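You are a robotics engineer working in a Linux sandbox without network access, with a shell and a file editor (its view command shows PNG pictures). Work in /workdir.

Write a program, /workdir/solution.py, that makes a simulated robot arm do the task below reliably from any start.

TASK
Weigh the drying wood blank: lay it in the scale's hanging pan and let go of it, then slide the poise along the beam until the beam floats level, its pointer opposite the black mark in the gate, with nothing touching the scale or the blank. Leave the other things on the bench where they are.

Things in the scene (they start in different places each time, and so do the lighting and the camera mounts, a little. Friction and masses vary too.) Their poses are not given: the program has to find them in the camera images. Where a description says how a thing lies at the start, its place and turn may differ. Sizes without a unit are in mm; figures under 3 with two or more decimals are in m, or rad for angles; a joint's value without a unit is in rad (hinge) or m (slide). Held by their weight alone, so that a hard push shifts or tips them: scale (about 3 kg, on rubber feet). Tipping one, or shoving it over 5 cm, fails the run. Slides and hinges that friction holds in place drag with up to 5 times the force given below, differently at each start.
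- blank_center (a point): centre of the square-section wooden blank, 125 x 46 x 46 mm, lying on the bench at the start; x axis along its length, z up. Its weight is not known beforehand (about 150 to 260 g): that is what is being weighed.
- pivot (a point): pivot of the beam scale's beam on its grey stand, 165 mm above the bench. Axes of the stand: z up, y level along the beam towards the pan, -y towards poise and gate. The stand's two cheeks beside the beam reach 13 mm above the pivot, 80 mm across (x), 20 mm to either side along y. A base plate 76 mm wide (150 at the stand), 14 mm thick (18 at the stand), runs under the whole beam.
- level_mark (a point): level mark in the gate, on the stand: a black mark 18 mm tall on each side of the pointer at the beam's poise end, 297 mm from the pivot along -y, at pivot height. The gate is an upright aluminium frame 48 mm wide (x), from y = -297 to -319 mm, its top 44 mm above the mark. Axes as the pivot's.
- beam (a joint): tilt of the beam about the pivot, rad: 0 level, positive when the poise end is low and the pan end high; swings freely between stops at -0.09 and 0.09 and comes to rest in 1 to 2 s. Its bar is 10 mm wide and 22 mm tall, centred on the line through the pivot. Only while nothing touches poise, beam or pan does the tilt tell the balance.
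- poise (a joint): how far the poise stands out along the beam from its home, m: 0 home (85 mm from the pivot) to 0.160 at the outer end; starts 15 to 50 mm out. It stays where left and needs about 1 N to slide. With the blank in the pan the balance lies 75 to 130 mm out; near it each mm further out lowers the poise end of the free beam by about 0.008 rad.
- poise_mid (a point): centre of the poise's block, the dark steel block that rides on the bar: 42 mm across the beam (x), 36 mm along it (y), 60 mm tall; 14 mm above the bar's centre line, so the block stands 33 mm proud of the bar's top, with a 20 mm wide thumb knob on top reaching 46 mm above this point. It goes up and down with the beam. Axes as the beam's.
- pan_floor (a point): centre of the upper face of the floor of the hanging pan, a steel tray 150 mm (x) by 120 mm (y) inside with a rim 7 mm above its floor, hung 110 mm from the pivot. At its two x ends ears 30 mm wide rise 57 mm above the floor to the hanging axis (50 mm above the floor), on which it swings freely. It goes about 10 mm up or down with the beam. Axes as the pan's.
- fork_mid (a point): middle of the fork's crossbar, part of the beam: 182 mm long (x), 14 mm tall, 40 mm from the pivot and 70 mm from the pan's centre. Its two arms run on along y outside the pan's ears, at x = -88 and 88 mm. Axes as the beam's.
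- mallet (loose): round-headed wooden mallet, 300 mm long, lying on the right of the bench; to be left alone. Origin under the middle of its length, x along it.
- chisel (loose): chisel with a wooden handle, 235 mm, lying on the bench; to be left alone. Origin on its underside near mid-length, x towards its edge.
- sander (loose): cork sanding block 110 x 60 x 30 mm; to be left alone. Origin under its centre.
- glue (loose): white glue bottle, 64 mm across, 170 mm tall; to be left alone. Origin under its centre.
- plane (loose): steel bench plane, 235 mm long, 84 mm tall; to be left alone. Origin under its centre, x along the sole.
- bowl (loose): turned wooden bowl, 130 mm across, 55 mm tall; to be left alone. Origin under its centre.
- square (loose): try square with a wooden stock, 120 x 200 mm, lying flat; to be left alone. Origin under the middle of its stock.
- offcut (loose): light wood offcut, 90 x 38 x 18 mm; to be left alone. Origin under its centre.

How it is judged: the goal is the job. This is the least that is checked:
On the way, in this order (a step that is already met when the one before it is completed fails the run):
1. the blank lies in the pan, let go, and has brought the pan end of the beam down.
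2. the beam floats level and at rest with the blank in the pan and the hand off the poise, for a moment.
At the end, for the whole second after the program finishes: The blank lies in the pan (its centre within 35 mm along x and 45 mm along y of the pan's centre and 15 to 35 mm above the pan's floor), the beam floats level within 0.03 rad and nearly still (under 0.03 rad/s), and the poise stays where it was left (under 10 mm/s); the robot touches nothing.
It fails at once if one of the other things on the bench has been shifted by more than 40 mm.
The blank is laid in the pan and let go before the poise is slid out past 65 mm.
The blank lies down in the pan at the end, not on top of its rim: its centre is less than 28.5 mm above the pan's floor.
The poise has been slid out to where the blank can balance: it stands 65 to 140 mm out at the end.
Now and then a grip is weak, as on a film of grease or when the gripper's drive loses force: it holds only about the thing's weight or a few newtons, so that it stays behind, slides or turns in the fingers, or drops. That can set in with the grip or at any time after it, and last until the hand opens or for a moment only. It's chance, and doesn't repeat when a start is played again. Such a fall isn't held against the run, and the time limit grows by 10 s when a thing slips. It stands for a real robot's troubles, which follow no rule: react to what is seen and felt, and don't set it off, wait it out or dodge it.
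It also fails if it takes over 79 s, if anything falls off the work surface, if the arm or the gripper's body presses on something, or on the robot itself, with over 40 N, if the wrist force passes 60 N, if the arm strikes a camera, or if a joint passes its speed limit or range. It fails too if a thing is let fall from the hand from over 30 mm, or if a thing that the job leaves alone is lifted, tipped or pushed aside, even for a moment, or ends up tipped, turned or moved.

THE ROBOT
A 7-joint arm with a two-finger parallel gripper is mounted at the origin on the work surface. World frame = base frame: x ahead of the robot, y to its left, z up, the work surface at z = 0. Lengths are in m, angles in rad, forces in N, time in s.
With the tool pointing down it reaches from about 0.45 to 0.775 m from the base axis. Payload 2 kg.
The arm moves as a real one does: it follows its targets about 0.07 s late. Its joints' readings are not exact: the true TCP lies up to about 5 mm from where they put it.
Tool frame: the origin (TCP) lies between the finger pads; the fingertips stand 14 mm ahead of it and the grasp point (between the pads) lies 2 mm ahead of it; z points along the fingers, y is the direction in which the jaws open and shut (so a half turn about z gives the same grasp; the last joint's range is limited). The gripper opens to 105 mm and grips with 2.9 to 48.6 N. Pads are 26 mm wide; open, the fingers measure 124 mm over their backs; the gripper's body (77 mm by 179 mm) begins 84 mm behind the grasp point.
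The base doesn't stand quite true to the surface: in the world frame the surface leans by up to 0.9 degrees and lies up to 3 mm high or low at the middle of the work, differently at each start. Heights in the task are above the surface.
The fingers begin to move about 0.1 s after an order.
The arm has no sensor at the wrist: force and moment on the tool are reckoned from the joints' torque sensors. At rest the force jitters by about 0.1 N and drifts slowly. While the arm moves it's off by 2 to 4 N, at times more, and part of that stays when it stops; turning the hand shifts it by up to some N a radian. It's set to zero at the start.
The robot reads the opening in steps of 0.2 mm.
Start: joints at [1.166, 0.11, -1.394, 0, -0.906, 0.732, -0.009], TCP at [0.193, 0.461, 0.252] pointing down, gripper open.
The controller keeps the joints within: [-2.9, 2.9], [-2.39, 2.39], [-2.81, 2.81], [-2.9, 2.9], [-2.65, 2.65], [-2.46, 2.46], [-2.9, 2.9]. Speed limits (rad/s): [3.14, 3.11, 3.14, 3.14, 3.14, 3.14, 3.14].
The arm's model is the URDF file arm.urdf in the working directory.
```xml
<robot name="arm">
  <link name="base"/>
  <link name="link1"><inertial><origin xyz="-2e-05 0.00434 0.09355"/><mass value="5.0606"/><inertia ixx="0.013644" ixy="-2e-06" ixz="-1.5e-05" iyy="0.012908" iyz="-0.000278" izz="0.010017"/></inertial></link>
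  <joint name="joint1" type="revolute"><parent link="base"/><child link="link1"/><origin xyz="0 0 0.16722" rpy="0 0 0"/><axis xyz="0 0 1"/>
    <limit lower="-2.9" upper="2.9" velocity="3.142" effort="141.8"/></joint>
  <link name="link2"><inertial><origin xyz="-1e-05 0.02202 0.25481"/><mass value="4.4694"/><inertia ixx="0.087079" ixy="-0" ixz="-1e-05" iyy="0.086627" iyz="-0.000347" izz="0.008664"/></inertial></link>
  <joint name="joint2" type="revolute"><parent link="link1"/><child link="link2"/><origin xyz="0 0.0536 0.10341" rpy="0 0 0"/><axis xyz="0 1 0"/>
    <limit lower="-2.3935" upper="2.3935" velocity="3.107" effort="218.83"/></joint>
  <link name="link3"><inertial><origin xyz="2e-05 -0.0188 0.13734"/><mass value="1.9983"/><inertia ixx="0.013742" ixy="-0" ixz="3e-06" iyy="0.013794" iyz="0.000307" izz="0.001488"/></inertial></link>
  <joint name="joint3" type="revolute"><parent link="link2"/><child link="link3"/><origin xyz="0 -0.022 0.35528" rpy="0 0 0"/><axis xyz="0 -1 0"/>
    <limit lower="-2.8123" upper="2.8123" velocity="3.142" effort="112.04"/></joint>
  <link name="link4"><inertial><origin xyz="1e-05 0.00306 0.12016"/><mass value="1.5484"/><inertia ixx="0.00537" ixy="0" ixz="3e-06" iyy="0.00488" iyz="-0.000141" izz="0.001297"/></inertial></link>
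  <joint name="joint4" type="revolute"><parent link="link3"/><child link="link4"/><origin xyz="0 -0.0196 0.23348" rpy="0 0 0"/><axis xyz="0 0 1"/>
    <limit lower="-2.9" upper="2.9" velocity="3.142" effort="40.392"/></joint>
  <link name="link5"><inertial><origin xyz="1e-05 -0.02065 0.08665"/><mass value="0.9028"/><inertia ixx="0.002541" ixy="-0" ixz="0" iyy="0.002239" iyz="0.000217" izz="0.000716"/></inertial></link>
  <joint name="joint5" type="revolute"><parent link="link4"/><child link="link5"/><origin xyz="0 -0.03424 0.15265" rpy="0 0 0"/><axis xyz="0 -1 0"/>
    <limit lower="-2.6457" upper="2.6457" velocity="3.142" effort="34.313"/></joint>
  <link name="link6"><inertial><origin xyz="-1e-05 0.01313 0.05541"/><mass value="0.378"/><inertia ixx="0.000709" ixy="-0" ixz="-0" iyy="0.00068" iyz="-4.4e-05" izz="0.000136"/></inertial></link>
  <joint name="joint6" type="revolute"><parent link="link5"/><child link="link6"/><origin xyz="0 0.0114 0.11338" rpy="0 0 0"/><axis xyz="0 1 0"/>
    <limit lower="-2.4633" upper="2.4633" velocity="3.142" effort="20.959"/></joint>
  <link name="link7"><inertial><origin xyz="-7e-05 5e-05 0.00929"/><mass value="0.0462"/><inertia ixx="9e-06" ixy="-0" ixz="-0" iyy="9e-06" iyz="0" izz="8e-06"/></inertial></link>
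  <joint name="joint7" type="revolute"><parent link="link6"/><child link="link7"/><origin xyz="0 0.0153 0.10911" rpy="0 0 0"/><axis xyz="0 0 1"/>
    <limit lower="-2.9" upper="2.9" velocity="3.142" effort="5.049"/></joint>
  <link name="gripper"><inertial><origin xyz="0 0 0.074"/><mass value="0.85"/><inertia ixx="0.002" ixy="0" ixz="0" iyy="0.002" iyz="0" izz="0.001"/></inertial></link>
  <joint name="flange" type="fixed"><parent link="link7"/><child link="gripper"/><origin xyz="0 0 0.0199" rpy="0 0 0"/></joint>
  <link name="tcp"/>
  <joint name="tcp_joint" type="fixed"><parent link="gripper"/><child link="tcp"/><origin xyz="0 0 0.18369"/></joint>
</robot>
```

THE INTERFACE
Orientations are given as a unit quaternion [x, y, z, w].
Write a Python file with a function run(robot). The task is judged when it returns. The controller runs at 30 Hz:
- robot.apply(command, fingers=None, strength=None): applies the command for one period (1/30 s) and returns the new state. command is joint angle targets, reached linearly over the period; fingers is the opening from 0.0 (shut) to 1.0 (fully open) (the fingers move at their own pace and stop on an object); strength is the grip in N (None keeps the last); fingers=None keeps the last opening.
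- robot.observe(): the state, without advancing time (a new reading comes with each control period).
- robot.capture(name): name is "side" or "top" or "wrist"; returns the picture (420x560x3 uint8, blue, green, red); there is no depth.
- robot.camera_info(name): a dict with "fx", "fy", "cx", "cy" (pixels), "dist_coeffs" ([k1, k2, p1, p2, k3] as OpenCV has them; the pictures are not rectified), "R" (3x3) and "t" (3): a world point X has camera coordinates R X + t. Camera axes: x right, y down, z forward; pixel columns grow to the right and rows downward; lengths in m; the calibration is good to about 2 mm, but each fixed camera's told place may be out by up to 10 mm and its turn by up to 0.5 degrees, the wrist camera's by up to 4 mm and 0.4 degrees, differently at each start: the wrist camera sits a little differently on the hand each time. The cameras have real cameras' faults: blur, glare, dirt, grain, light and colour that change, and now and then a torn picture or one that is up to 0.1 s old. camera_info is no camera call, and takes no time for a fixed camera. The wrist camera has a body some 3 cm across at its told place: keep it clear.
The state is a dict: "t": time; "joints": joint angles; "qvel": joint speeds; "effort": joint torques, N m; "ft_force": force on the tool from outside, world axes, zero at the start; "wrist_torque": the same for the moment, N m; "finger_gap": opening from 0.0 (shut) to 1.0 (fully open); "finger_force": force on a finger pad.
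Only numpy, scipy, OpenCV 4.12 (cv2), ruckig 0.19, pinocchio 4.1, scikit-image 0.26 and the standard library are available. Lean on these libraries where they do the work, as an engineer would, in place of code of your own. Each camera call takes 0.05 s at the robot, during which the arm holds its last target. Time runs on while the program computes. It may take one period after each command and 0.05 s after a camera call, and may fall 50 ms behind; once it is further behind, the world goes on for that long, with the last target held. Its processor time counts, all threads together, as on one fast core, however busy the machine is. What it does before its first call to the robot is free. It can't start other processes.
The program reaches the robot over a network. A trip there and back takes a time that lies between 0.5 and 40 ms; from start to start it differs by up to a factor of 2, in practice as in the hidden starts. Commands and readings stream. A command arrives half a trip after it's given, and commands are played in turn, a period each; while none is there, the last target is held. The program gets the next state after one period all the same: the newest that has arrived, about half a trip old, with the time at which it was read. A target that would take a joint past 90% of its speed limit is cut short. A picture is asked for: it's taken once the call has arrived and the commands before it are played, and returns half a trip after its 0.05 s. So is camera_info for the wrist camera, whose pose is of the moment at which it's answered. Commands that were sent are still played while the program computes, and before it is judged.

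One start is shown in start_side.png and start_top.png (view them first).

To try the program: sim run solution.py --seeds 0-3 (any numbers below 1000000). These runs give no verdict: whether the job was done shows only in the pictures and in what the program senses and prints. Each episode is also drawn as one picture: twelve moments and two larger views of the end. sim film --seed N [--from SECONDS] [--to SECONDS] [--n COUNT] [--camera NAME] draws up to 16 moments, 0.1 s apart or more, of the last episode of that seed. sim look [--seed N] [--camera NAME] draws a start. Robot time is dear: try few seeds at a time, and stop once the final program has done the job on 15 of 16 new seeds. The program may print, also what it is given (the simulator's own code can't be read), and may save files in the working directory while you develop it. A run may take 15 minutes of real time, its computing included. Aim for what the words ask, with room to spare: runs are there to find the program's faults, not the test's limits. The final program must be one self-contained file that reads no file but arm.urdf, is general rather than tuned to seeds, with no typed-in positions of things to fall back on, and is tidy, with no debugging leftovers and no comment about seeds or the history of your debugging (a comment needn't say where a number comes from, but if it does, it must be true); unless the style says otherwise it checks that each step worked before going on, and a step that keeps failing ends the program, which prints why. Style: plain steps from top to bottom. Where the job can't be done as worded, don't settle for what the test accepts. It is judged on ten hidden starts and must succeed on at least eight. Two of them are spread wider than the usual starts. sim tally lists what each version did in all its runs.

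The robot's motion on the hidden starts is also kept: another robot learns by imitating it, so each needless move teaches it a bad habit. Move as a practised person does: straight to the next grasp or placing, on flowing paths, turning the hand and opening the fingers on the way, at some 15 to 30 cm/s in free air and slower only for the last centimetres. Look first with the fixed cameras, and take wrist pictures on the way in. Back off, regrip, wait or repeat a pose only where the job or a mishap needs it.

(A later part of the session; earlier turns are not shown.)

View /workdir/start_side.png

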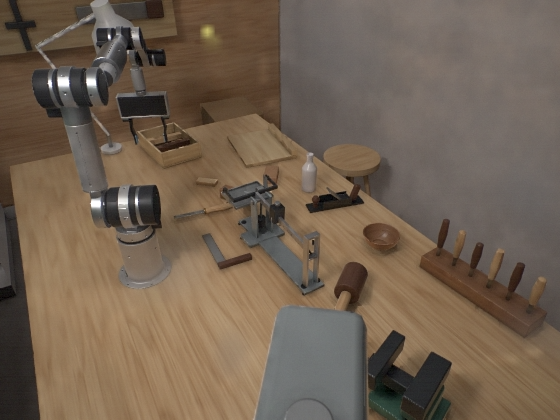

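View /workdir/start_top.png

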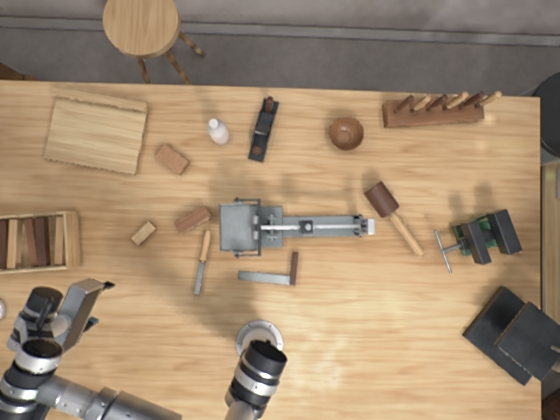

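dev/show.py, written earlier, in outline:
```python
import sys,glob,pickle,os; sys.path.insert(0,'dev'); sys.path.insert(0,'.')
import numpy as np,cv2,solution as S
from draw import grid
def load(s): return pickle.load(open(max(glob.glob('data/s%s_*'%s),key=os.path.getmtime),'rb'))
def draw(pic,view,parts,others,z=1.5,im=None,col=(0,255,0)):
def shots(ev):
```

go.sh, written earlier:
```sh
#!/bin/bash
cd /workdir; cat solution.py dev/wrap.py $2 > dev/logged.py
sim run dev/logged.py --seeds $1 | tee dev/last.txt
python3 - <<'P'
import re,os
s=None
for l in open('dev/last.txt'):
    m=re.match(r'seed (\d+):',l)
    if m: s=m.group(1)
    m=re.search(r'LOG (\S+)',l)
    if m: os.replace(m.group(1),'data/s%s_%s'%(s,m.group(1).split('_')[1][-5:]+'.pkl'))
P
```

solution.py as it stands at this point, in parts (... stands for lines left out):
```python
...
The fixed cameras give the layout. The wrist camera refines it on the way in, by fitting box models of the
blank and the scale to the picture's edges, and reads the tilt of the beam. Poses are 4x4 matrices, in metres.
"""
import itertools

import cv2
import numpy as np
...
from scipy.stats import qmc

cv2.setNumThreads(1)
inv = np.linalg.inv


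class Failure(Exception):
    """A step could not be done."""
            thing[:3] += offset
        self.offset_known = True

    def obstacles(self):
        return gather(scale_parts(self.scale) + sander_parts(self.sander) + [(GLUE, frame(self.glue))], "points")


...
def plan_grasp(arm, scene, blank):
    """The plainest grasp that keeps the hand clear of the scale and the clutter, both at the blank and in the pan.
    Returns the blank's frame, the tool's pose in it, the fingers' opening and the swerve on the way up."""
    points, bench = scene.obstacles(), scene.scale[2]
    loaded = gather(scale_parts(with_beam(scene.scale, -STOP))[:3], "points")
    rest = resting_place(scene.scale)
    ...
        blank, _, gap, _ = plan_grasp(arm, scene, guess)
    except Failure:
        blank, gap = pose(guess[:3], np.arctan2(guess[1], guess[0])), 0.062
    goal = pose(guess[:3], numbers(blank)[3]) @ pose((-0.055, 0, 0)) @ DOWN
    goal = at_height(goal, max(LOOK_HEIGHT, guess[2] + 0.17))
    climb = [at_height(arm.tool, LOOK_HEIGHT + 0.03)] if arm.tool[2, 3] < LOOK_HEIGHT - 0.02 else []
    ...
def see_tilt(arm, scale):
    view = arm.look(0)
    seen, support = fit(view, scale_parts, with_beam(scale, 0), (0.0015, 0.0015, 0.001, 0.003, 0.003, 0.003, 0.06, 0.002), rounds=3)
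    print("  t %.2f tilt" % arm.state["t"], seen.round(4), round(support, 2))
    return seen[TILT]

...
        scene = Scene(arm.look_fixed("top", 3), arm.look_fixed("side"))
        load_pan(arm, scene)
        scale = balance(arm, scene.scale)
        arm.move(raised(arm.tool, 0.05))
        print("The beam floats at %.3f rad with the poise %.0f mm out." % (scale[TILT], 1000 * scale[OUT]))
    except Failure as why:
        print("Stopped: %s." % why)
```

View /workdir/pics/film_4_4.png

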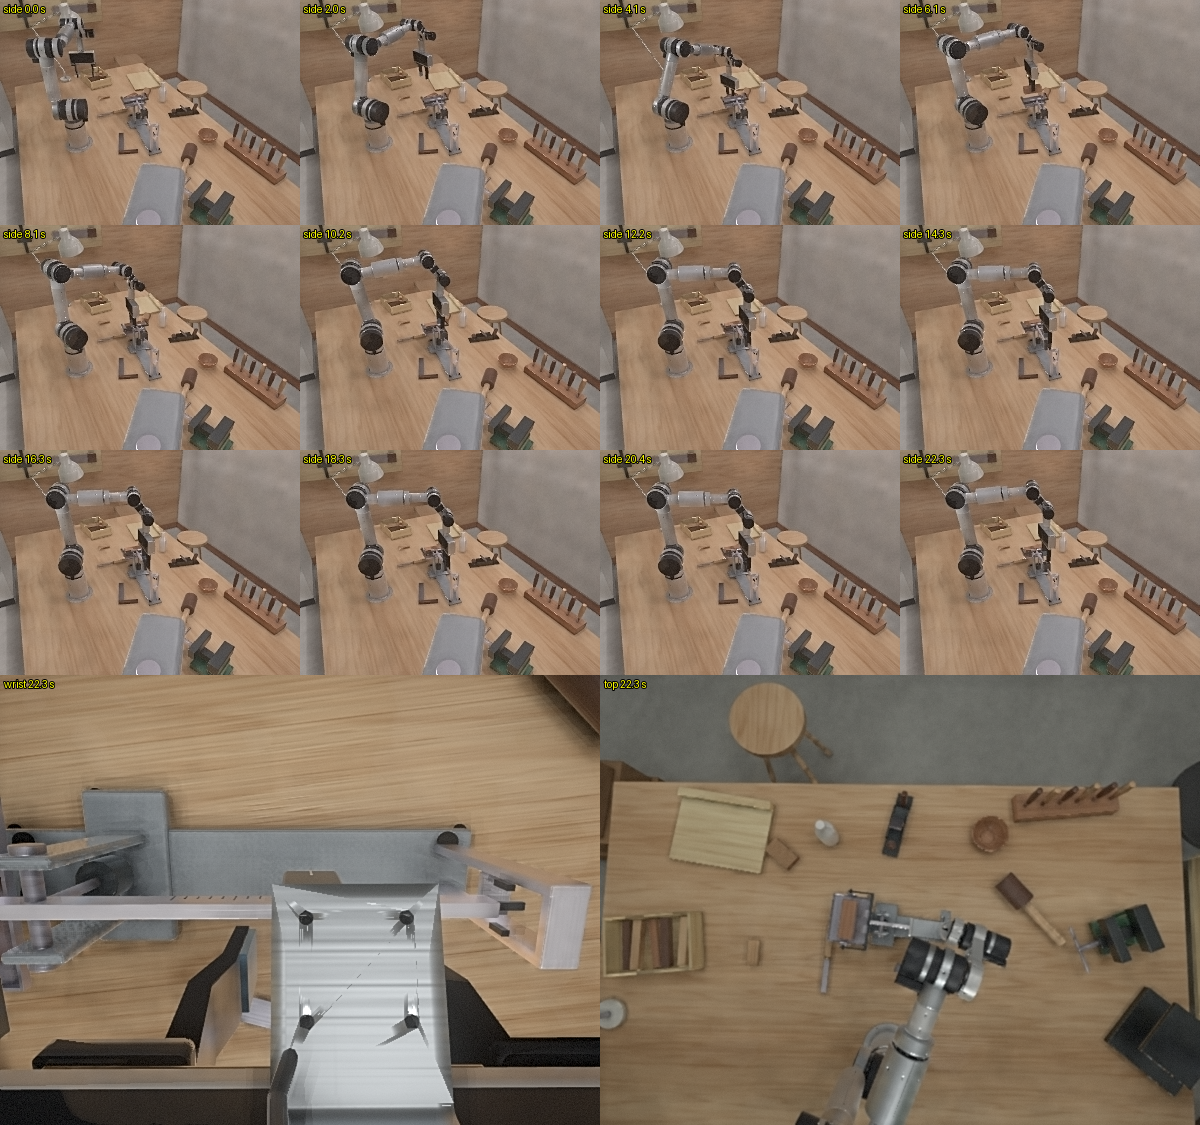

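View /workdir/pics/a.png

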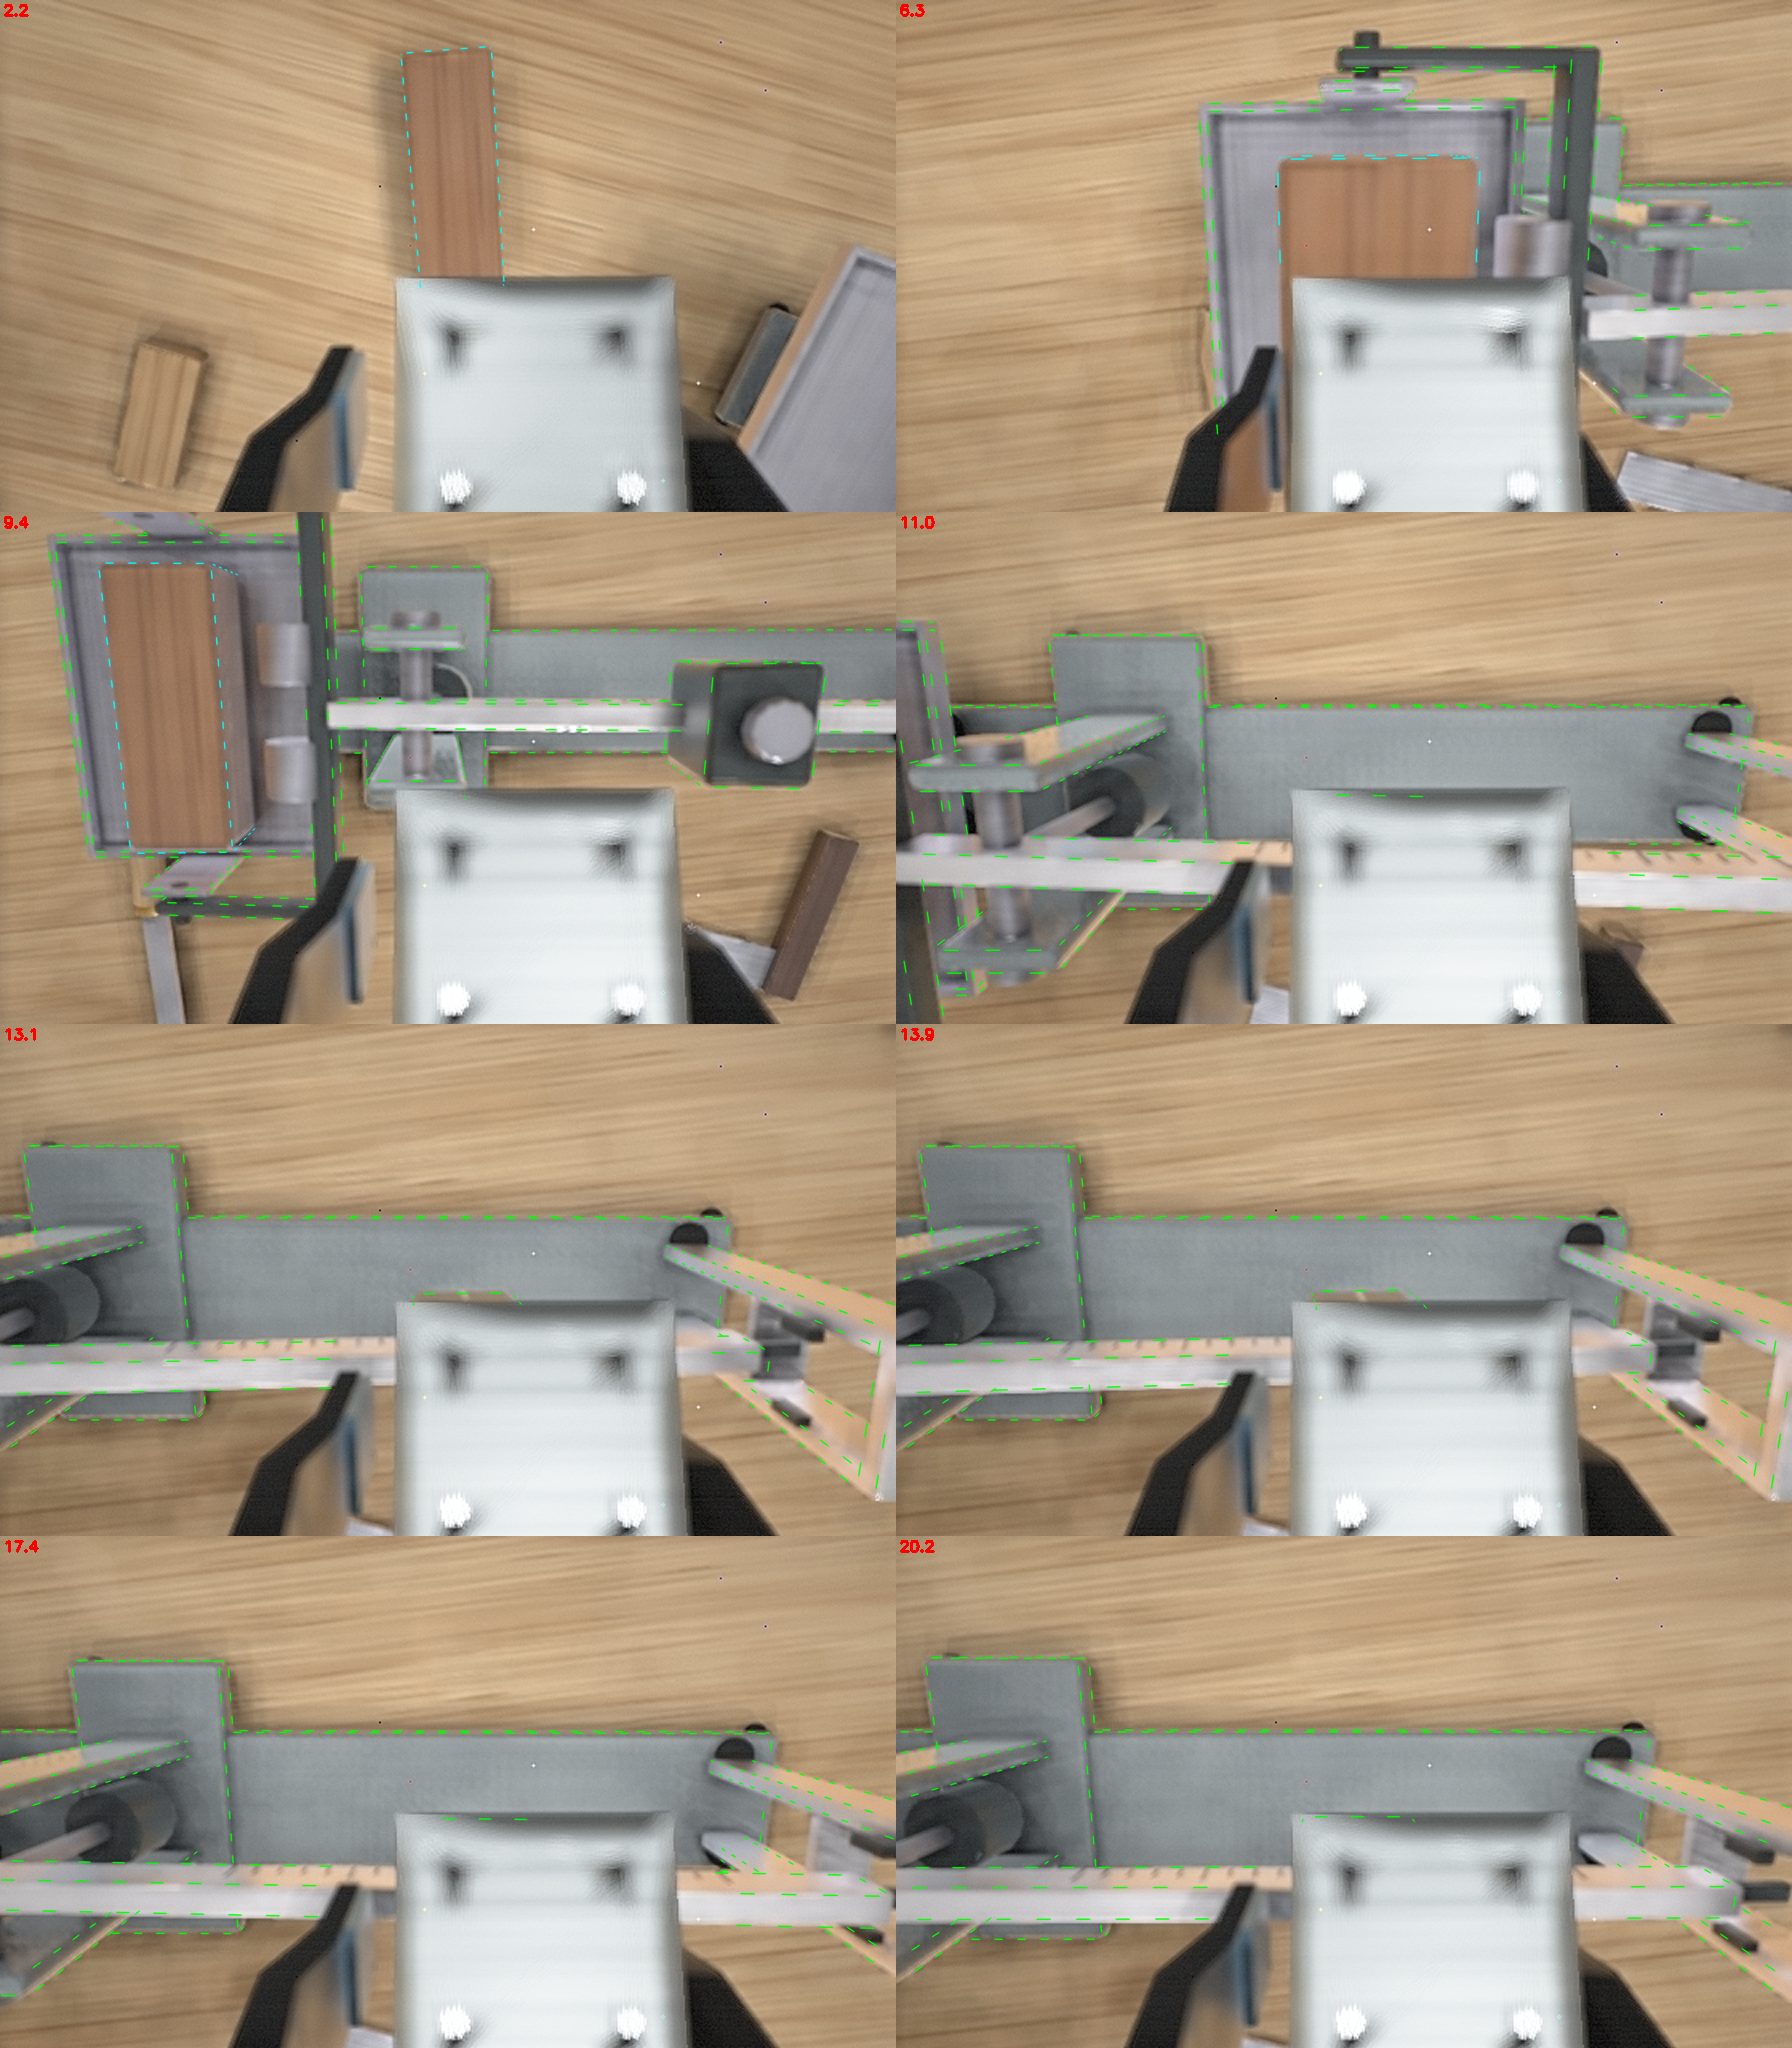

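```bash
cd /workdir; python3 - <<'E'
s=open('solution.py').read()
s=s.replace("(v < 178)","(v < 168)").replace("pose((-0.055, 0, 0))","pose((-0.064, 0, 0))")
s=s.replace("""    print("  t %.2f tilt" % arm.state["t"], seen.round(4), round(support, 2))""","""    print("  t %.2f tilt %.4f" % (arm.state["t"], seen[TILT]), round(support, 2))""")
s=s.replace("""    def obstacles(self):
        return gather(scale_parts(self.scale) + sander_parts(self.sander) + [(GLUE, frame(self.glue))], "points")""",
"""    def obstacles(self, blank):
        \"\"\"Points that fill the things the hand could meet. Clutter seen where the blank lies was seen wrongly.\"\"\"
        core = BLANK.boxes * 0.7
        clutter = [(part, T) for part, T in ((SANDER, frame(self.sander)), (GLUE, frame(self.glue)))
                   if clearance([frame(blank)], core, apply(T, part.points)) > 0]
        return gather(scale_parts(self.scale) + clutter, "points")""").replace("scene.obstacles()","scene.obstacles(blank)")
s=s.replace("""        arm.move(raised(arm.tool, 0.05))
""","""        arm.move(raised(arm.tool, 0.05))
        arm.hold(4)
        see_tilt(arm, scale)
""").replace("import itertools\n","import itertools\n",1).replace("inv = np.linalg.inv\n","inv = np.linalg.inv\nnp.set_printoptions(suppress=True, linewidth=150)\n")
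open('solution.py','w').write(s)
E
dev/go.sh 1; dev/go.sh 11;  dev/go.sh 50; dev/go.sh 106
```

```text
seed 1: ran (19.8 s, 0.27 s of it while the program computed)
  peaks (forces smoothed over 0.04 s; joint_speed as a share of its limit): {'wrist_N': 6.6, 'joint_speed': 0.54}
  printed:
    scale [ 0.538  0.019 -0.001  0.18   0.004 -0.     0.09   0.027] 0.5
    grasp (np.float64(0.0172), -0.024, 0.017, np.float64(-0.17), 0, 0.04, 1)
    blank [ 0.4449  0.2308  0.023   2.8248 -0.0004  0.0003] 0.39 0.36
    scale by blank [ 0.5401  0.0086 -0.0008  0.1829  0.0044  0.0009  0.09    0.0265] 0.38
    grasp (np.float64(0.0121), -0.012, 0.017, np.float64(-0.34), 0, 0, 1)
    closed 0.04588933257273246 39.83721971511841
    in hand [ 0.0023  0.0031 -0.0003 -0.0025  0.002  -0.0019] 0.66
    scale at pan [ 0.5362  0.0118 -0.0016  0.1804  0.0176  0.0042  0.09    0.0265] 0.48
    scale loaded [ 0.5355  0.0124  0.0009  0.1845  0.0205  0.0031 -0.0899  0.0284] 0.44 0.34
    in pan [-0.0013  0.0012  0.0221 -0.0156  0.0058  0.0368] 0.48
      t 11.15 tilt -0.0926 0.37
    pinched 0.03654535082715345 13.896360662765801 [-3.3 -0.9 -0.2]
    slid 0.10250000000000001 0.03613006274957216 [-6.4  2.5  3.2] [-0.1 -0.1 -0.6]
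      t 13.03 tilt -0.0785 0.36
      t 13.22 tilt -0.0921 0.37
      t 13.39 tilt -0.0914 0.36
      t 13.57 tilt -0.0923 0.36
      t 13.75 tilt -0.0880 0.36
      t 13.93 tilt -0.0937 0.36
      t 14.11 tilt -0.0930 0.36
      t 14.29 tilt -0.0940 0.36
    pinched 0.03654535082715345 13.921423457795754 [-3.9  1.9 -0.1]
    slid 0.12187500000000001 0.0363377067883628 [-2.1  3.5  0.4] [0.5 0.3 0.6]
      t 16.20 tilt -0.0282 0.32
      t 16.38 tilt -0.0171 0.31
      t 16.57 tilt -0.0037 0.3
      t 16.74 tilt 0.0151 0.31
      t 16.93 tilt 0.0048 0.31
      t 17.10 tilt 0.0035 0.3
      t 17.28 tilt 0.0038 0.31
      t 17.46 tilt 0.0109 0.3
      t 18.41 tilt 0.0069 0.38
    The beam floats at 0.004 rad with the poise 122 mm out.
    LOG data/run_1799218931_-0.02604.pkl
seed 1 drawn, picture: /workdir/pics/film_5_1.png
1 run
seed 11: ran (56.63 s, 2.63 s of it while the program computed)
  peaks (forces smoothed over 0.04 s; joint_speed as a share of its limit): {'wrist_N': 3.35, 'joint_speed': 0.44}
  printed:
    scale [ 0.521 -0.149  0.    -0.184 -0.    -0.     0.09   0.037] 0.26
    grasp (np.float64(0.0114), 0, 0.017, np.float64(0.0), 0, 0, 1)
    blank [ 0.7337 -0.1103  0.0171  1.5643 -0.0002  0.0071] 0.3 0.34
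    blank [ 0.7301 -0.1266  0.0242  1.5704  0.0002  0.0059] 0.26 0.28
    blank [ 0.417  -0.0901  0.0226  1.5194 -0.0002 -0.0014] 0.19 0.15
    blank [ 0.3966 -0.0203  0.0253  1.7331 -0.0001  0.0001] 0.16 0.19
    grasp (np.float64(0.0197), 0, 0.017, np.float64(0.0), 0, 0, 0)
    blank [0.7678 0.0875 0.0183 1.6116 0.0002 0.0008] 0.4 0.37
    grasp (np.float64(0.0201), 0, 0.017, np.float64(0.0), 0, 0, 0)
    closed 0.00041528807758128925 0.0
    The fingers missed the blank.
    grasp (np.float64(0.0291), 0, 0.017, np.float64(0.0), 0, 0, 0)
    blank [0.6302 0.3519 0.0229 1.4123 0.0003 0.0003] 0.23 0.32
    blank [ 0.6353  0.2974  0.02    1.8419 -0.0002 -0.0001] 0.18 0.17
    grasp (np.float64(0.0115), 0, 0.017, np.float64(0.0), 0, 0, 1)
    blank [ 0.7334 -0.1277  0.0165  1.5649  0.      0.0081] 0.27 0.28
    blank [ 0.7336 -0.1105  0.0168  1.5643 -0.0003  0.0072] 0.31 0.35
    grasp (np.float64(0.0134), -0.024, 0.017, np.float64(-0.34), -0.12, 0.08, 1)
    blank [ 0.39   -0.0184  0.0262  1.5567 -0.0014  0.0004] 0.4 0.37
    scale by blank [ 0.5154 -0.1414 -0.0046 -0.1984 -0.0053  0.0012  0.09    0.0372] 0.2
    grasp (np.float64(0.0104), 0, 0.017, np.float64(0.0), -0.36, 0.04, 1)
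    closed 0.00041528807758128925 0.0
    The fingers missed the blank.
    grasp (np.float64(0.0115), 0.012, 0.017, np.float64(0.0), 0, 0, 1)
    blank [ 0.7335 -0.0796  0.0184  1.5709 -0.0003 -0.0012] 0.29 0.33
    blank [ 0.7332 -0.1127  0.018   1.5713 -0.0002 -0.0001] 0.26 0.32
    grasp (np.float64(0.0115), 0, 0.017, np.float64(0.0), 0, 0, 1)
    blank [ 0.7301 -0.118   0.0245  1.5679  0.0003  0.0038] 0.25 0.29
    blank [ 0.7337 -0.1104  0.0169  1.5642 -0.0003  0.0076] 0.32 0.34
    blank [ 0.429  -0.1273  0.0226  1.7331  0.0002 -0.0002] 0.13 0.2
    blank [ 0.382  -0.0222  0.0233  1.5055 -0.0001  0.0013] 0.21 0.27
    grasp (np.float64(0.0125), 0.012, 0.017, np.float64(0.17), 0, 0.08, 1)
    blank [ 0.7255 -0.1028  0.022   1.6567  0.0003 -0.004 ] 0.27 0.21
    grasp (np.float64(0.0133), 0, 0.017, np.float64(0.0), 0.12, 0.04, 1)
    closed 0.00041528807758128925 0.0
    The fingers missed the blank.
    grasp (np.float64(0.0288), 0, 0.017, np.float64(0.0), 0, 0, 1)
    blank [ 0.4428  0.2836  0.0242  2.7346 -0.     -0.0004] 0.18 0.1
    blank [ 0.4046  0.3091  0.0197  2.9233  0.0007 -0.0022] 0.44 0.34
    grasp (np.float64(0.0287), 0, 0.017, np.float64(0.0), 0, 0, 1)
    closed 0.04568168853394181 39.990954995155334
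    in hand [-0.0009 -0.0021 -0.0031  0.0088 -0.0094 -0.0155] 0.56
    scale at pan [ 0.5227 -0.1426 -0.0061 -0.1885  0.011  -0.0012  0.09    0.0372] 0.21
    scale at pan [ 0.5228 -0.1422 -0.0053 -0.1868  0.0112 -0.0013  0.09    0.0372] 0.21
    scale at pan [ 0.5228 -0.1422 -0.0063 -0.1875  0.0107 -0.0013  0.09    0.0372] 0.2
    Stopped: the wrist camera does not make out the pan.
    LOG data/run_1799219159_-0.03034.pkl
seed 11 drawn, picture: /workdir/pics/film_6_11.png
1 run
seed 50: ran (31.32 s, 0.38 s of it while the program computed)
  peaks (forces smoothed over 0.04 s; joint_speed as a share of its limit): {'wrist_N': 9.54, 'joint_speed': 0.5}
  printed:
    scale [ 0.545 -0.017  0.001  0.191  0.003 -0.001  0.09   0.024] 0.5
    grasp (np.float64(0.0288), 0, 0.017, np.float64(0.0), 0, 0, 0)
    blank [ 0.6906  0.3513  0.0214  0.8292 -0.0001  0.0001] 0.35 0.42
    blank [ 0.6933  0.3546  0.0242  0.8294 -0.0001  0.    ] 0.37 0.41
    grasp (np.float64(0.0121), -0.012, 0.017, np.float64(-0.34), 0, 0.04, 1)
    blank [0.5279 0.2281 0.0243 2.315  0.0005 0.0001] 0.44 0.37
    scale by blank [ 0.5466 -0.0068  0.0022  0.1886  0.0029  0.0024  0.09    0.0239] 0.42
    grasp (np.float64(0.0153), -0.024, 0.017, np.float64(-0.17), 0, 0.04, 1)
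    closed 0.04588933257273246 39.83472168445587
    in hand [ 0.0009 -0.0006 -0.0012  0.0033  0.0046  0.0006] 0.64
    scale at pan [ 0.5471 -0.0064  0.0007  0.1871  0.0149  0.0031  0.09    0.0239] 0.44
    scale loaded [ 0.5483 -0.0057  0.0008  0.187   0.0148  0.0082 -0.09    0.0223] 0.38 0.34
    in pan [-0.0021  0.0014  0.023   0.003  -0.0047  0.0255] 0.48
      t 13.72 tilt -0.0891 0.33
    pinched 0.03654535082715345 13.943040539743379 [2.2 2.2 0.1]
    slid 0.10250000000000001 0.03613006274957216 [0.6 3.9 2.3] [ 0.4 -0.2 -0.5]
      t 15.62 tilt -0.0768 0.32
      t 15.81 tilt -0.0931 0.31
      t 15.98 tilt -0.0492 0.33
      t 16.17 tilt -0.0876 0.32
      t 16.34 tilt -0.0890 0.31
      t 16.52 tilt -0.0887 0.3
      t 16.70 tilt -0.0860 0.32
      t 16.88 tilt -0.0896 0.33
    pinched 0.03654535082715345 13.890502337599173 [ 2.4  2.3 -1.6]
    slid 0.1217944597110939 0.03613006274957216 [2.6 4.  0.7] [0.2 0.2 0.7]
      t 18.79 tilt -0.0331 0.32
      t 18.98 tilt -0.0384 0.34
      t 19.15 tilt -0.0382 0.33
      t 19.33 tilt -0.0306 0.32
      t 19.51 tilt -0.0231 0.32
      t 19.69 tilt -0.0290 0.31
      t 19.87 tilt -0.0560 0.32
      t 20.05 tilt -0.0447 0.32
    pinched 0.0363377067883628 13.942725956439972 [ 4.3  4.1 -1.7]
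    slid 0.12737580455692635 0.035922418710781515 [2.4 2.7 0.7] [-0.3 -0.3 -0.6]
      t 21.79 tilt 0.0088 0.31
      t 21.98 tilt 0.0047 0.33
      t 22.15 tilt 0.0094 0.31
      t 22.33 tilt 0.0121 0.3
      t 22.52 tilt 0.0082 0.29
      t 22.70 tilt 0.0197 0.3
      t 22.88 tilt 0.0151 0.31
      t 23.07 tilt 0.0069 0.3
    pinched 0.035922418710781515 13.98717686533928 [ 3.1  1.2 -1.2]
    slid 0.12548989075136463 0.035922418710781515 [ 2.7 -0.7 -1. ] [ 0.3 -2.4 -2.5]
      t 24.68 tilt 0.0056 0.32
      t 24.87 tilt -0.0105 0.29
      t 25.05 tilt 0.0078 0.31
      t 25.23 tilt 0.0032 0.3
      t 25.41 tilt 0.0112 0.3
      t 25.58 tilt -0.0349 0.28
      t 25.77 tilt 0.0035 0.31
      t 25.94 tilt -0.0296 0.31
    pinched 0.035922418710781515 13.992727249860764 [ 2.8  1.5 -1.4]
    slid 0.12919309788031524 0.035922418710781515 [1.9 1.4 1.7] [-0.3  2.9  2.5]
      t 27.69 tilt 0.0198 0.3
      t 27.87 tilt 0.0212 0.3
      t 28.05 tilt 0.0155 0.34
      t 28.23 tilt -0.0002 0.29
      t 28.41 tilt 0.0012 0.28
      t 28.58 tilt 0.0017 0.3
      t 28.77 tilt -0.0011 0.29
      t 28.94 tilt -0.0056 0.3
      t 29.89 tilt 0.0023 0.32
    The beam floats at -0.001 rad with the poise 129 mm out.
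    LOG data/run_1799219332_-0.06341.pkl
seed 50 drawn, picture: /workdir/pics/film_7_50.png
1 run
seed 106: ran (25.5 s, 0.33 s of it while the program computed)
  peaks (forces smoothed over 0.04 s; joint_speed as a share of its limit): {'wrist_N': 5.17, 'joint_speed': 0.27}
  printed:
    scale [ 0.561 -0.036 -0.001 -0.018 -0.002  0.     0.09   0.04 ] 0.52
    grasp (np.float64(0.0138), 0, 0.017, np.float64(-0.17), 0.24, 0, 1)
    blank [0.5598 0.2245 0.0191 2.9615 0.0004 0.0002] 0.78 0.51
    scale by blank [ 0.5523 -0.03   -0.0056 -0.0171  0.0042  0.0008  0.09    0.0401] 0.46
    grasp (np.float64(0.0118), 0, 0.017, np.float64(0.0), 0.24, 0, 1)
    closed 0.05170336565887051 37.87501264848288
    in hand [ 0.0029 -0.0013  0.     -0.0062  0.0261 -0.0034] 0.52
    scale at pan [ 0.5551 -0.0255  0.0029 -0.0197  0.0015  0.0087  0.0901  0.0401] 0.51
    scale loaded [ 0.5551 -0.0236  0.0021 -0.0122  0.0013  0.01   -0.0893  0.0511] 0.45 0.39
    in pan [-0.0005  0.0018  0.0223  0.0003  0.0009  0.0083] 0.57
      t 11.33 tilt -0.0880 0.36
    pinched 0.03654535082715345 13.993148395093158 [ 2.4 -7.1  1.6]
    slid 0.10250000000000001 0.03613006274957216 [4.6 2.4 0.2] [ 0.1 -0.  -0.6]
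      t 13.03 tilt -0.0433 0.3
      t 13.20 tilt -0.0583 0.35
      t 13.37 tilt -0.0670 0.35
      t 13.53 tilt -0.0749 0.35
      t 13.70 tilt -0.0785 0.35
      t 13.87 tilt -0.0805 0.34
      t 14.03 tilt -0.0813 0.35
      t 14.20 tilt -0.0809 0.35
    pinched 0.0363377067883628 13.931344552984228 [ 5.7 -1.5  0.1]
    slid 0.12130771529943188 0.03613006274957216 [6.4 1.8 0.4] [0.3 0.4 0.9]
      t 16.00 tilt -0.0154 0.34
      t 16.17 tilt 0.0253 0.35
      t 16.33 tilt 0.0515 0.34
      t 16.50 tilt 0.0712 0.3
      t 16.67 tilt 0.0698 0.3
      t 16.83 tilt 0.0657 0.3
      t 17.00 tilt 0.0658 0.3
      t 17.17 tilt 0.0655 0.3
    pinched 0.03654535082715345 13.920221695443615 [2.9 0.2 2. ]
    slid 0.11309057674789806 0.035922418710781515 [ 1.9 -7.2  0. ] [-0.6 -2.  -0.6]
      t 19.20 tilt -0.0020 0.29
      t 19.37 tilt 0.0131 0.32
      t 19.53 tilt 0.0155 0.33
      t 19.70 tilt 0.0157 0.33
      t 19.87 tilt 0.0172 0.34
      t 20.03 tilt 0.0191 0.34
      t 20.20 tilt 0.0195 0.34
      t 20.37 tilt 0.0188 0.34
    pinched 0.035922418710781515 14.033182114362717 [ 3.  -4.9  1. ]
    slid 0.11070740733784956 0.035922418710781515 [ 4.6 -5.5  1.6] [ 0.2 -2.1 -2.1]
      t 21.93 tilt 0.0006 0.33
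      t 22.10 tilt 0.0065 0.31
      t 22.27 tilt 0.0024 0.3
      t 22.43 tilt -0.0001 0.3
      t 22.60 tilt -0.0042 0.31
      t 22.77 tilt -0.0015 0.28
      t 22.95 tilt -0.0117 0.28
      t 23.12 tilt -0.0113 0.29
      t 24.07 tilt -0.0099 0.39
    The beam floats at -0.011 rad with the poise 111 mm out.
    LOG data/run_1799219463_-0.02857.pkl
seed 106 drawn, picture: /workdir/pics/film_8_106.png
1 run
```

View /workdir/pics/film_6_11.png

```bash
cd /workdir; python3 - <<'E'
import sys; sys.path.insert(0,'dev')
from show import *
ims=[]
for s,I in [(11,[0,4,-4,-1]),(50,[0,2,3,4,20,-1]),(1,[0,1,20,-1]),(106,[0,1,2,3]),]:
    sh=shots(load(s)); ims+= [render(sh[i],1.15) for i in I]
cv2.imwrite('pics/a.png',grid(ims,3))
E
```

View /workdir/pics/a.png

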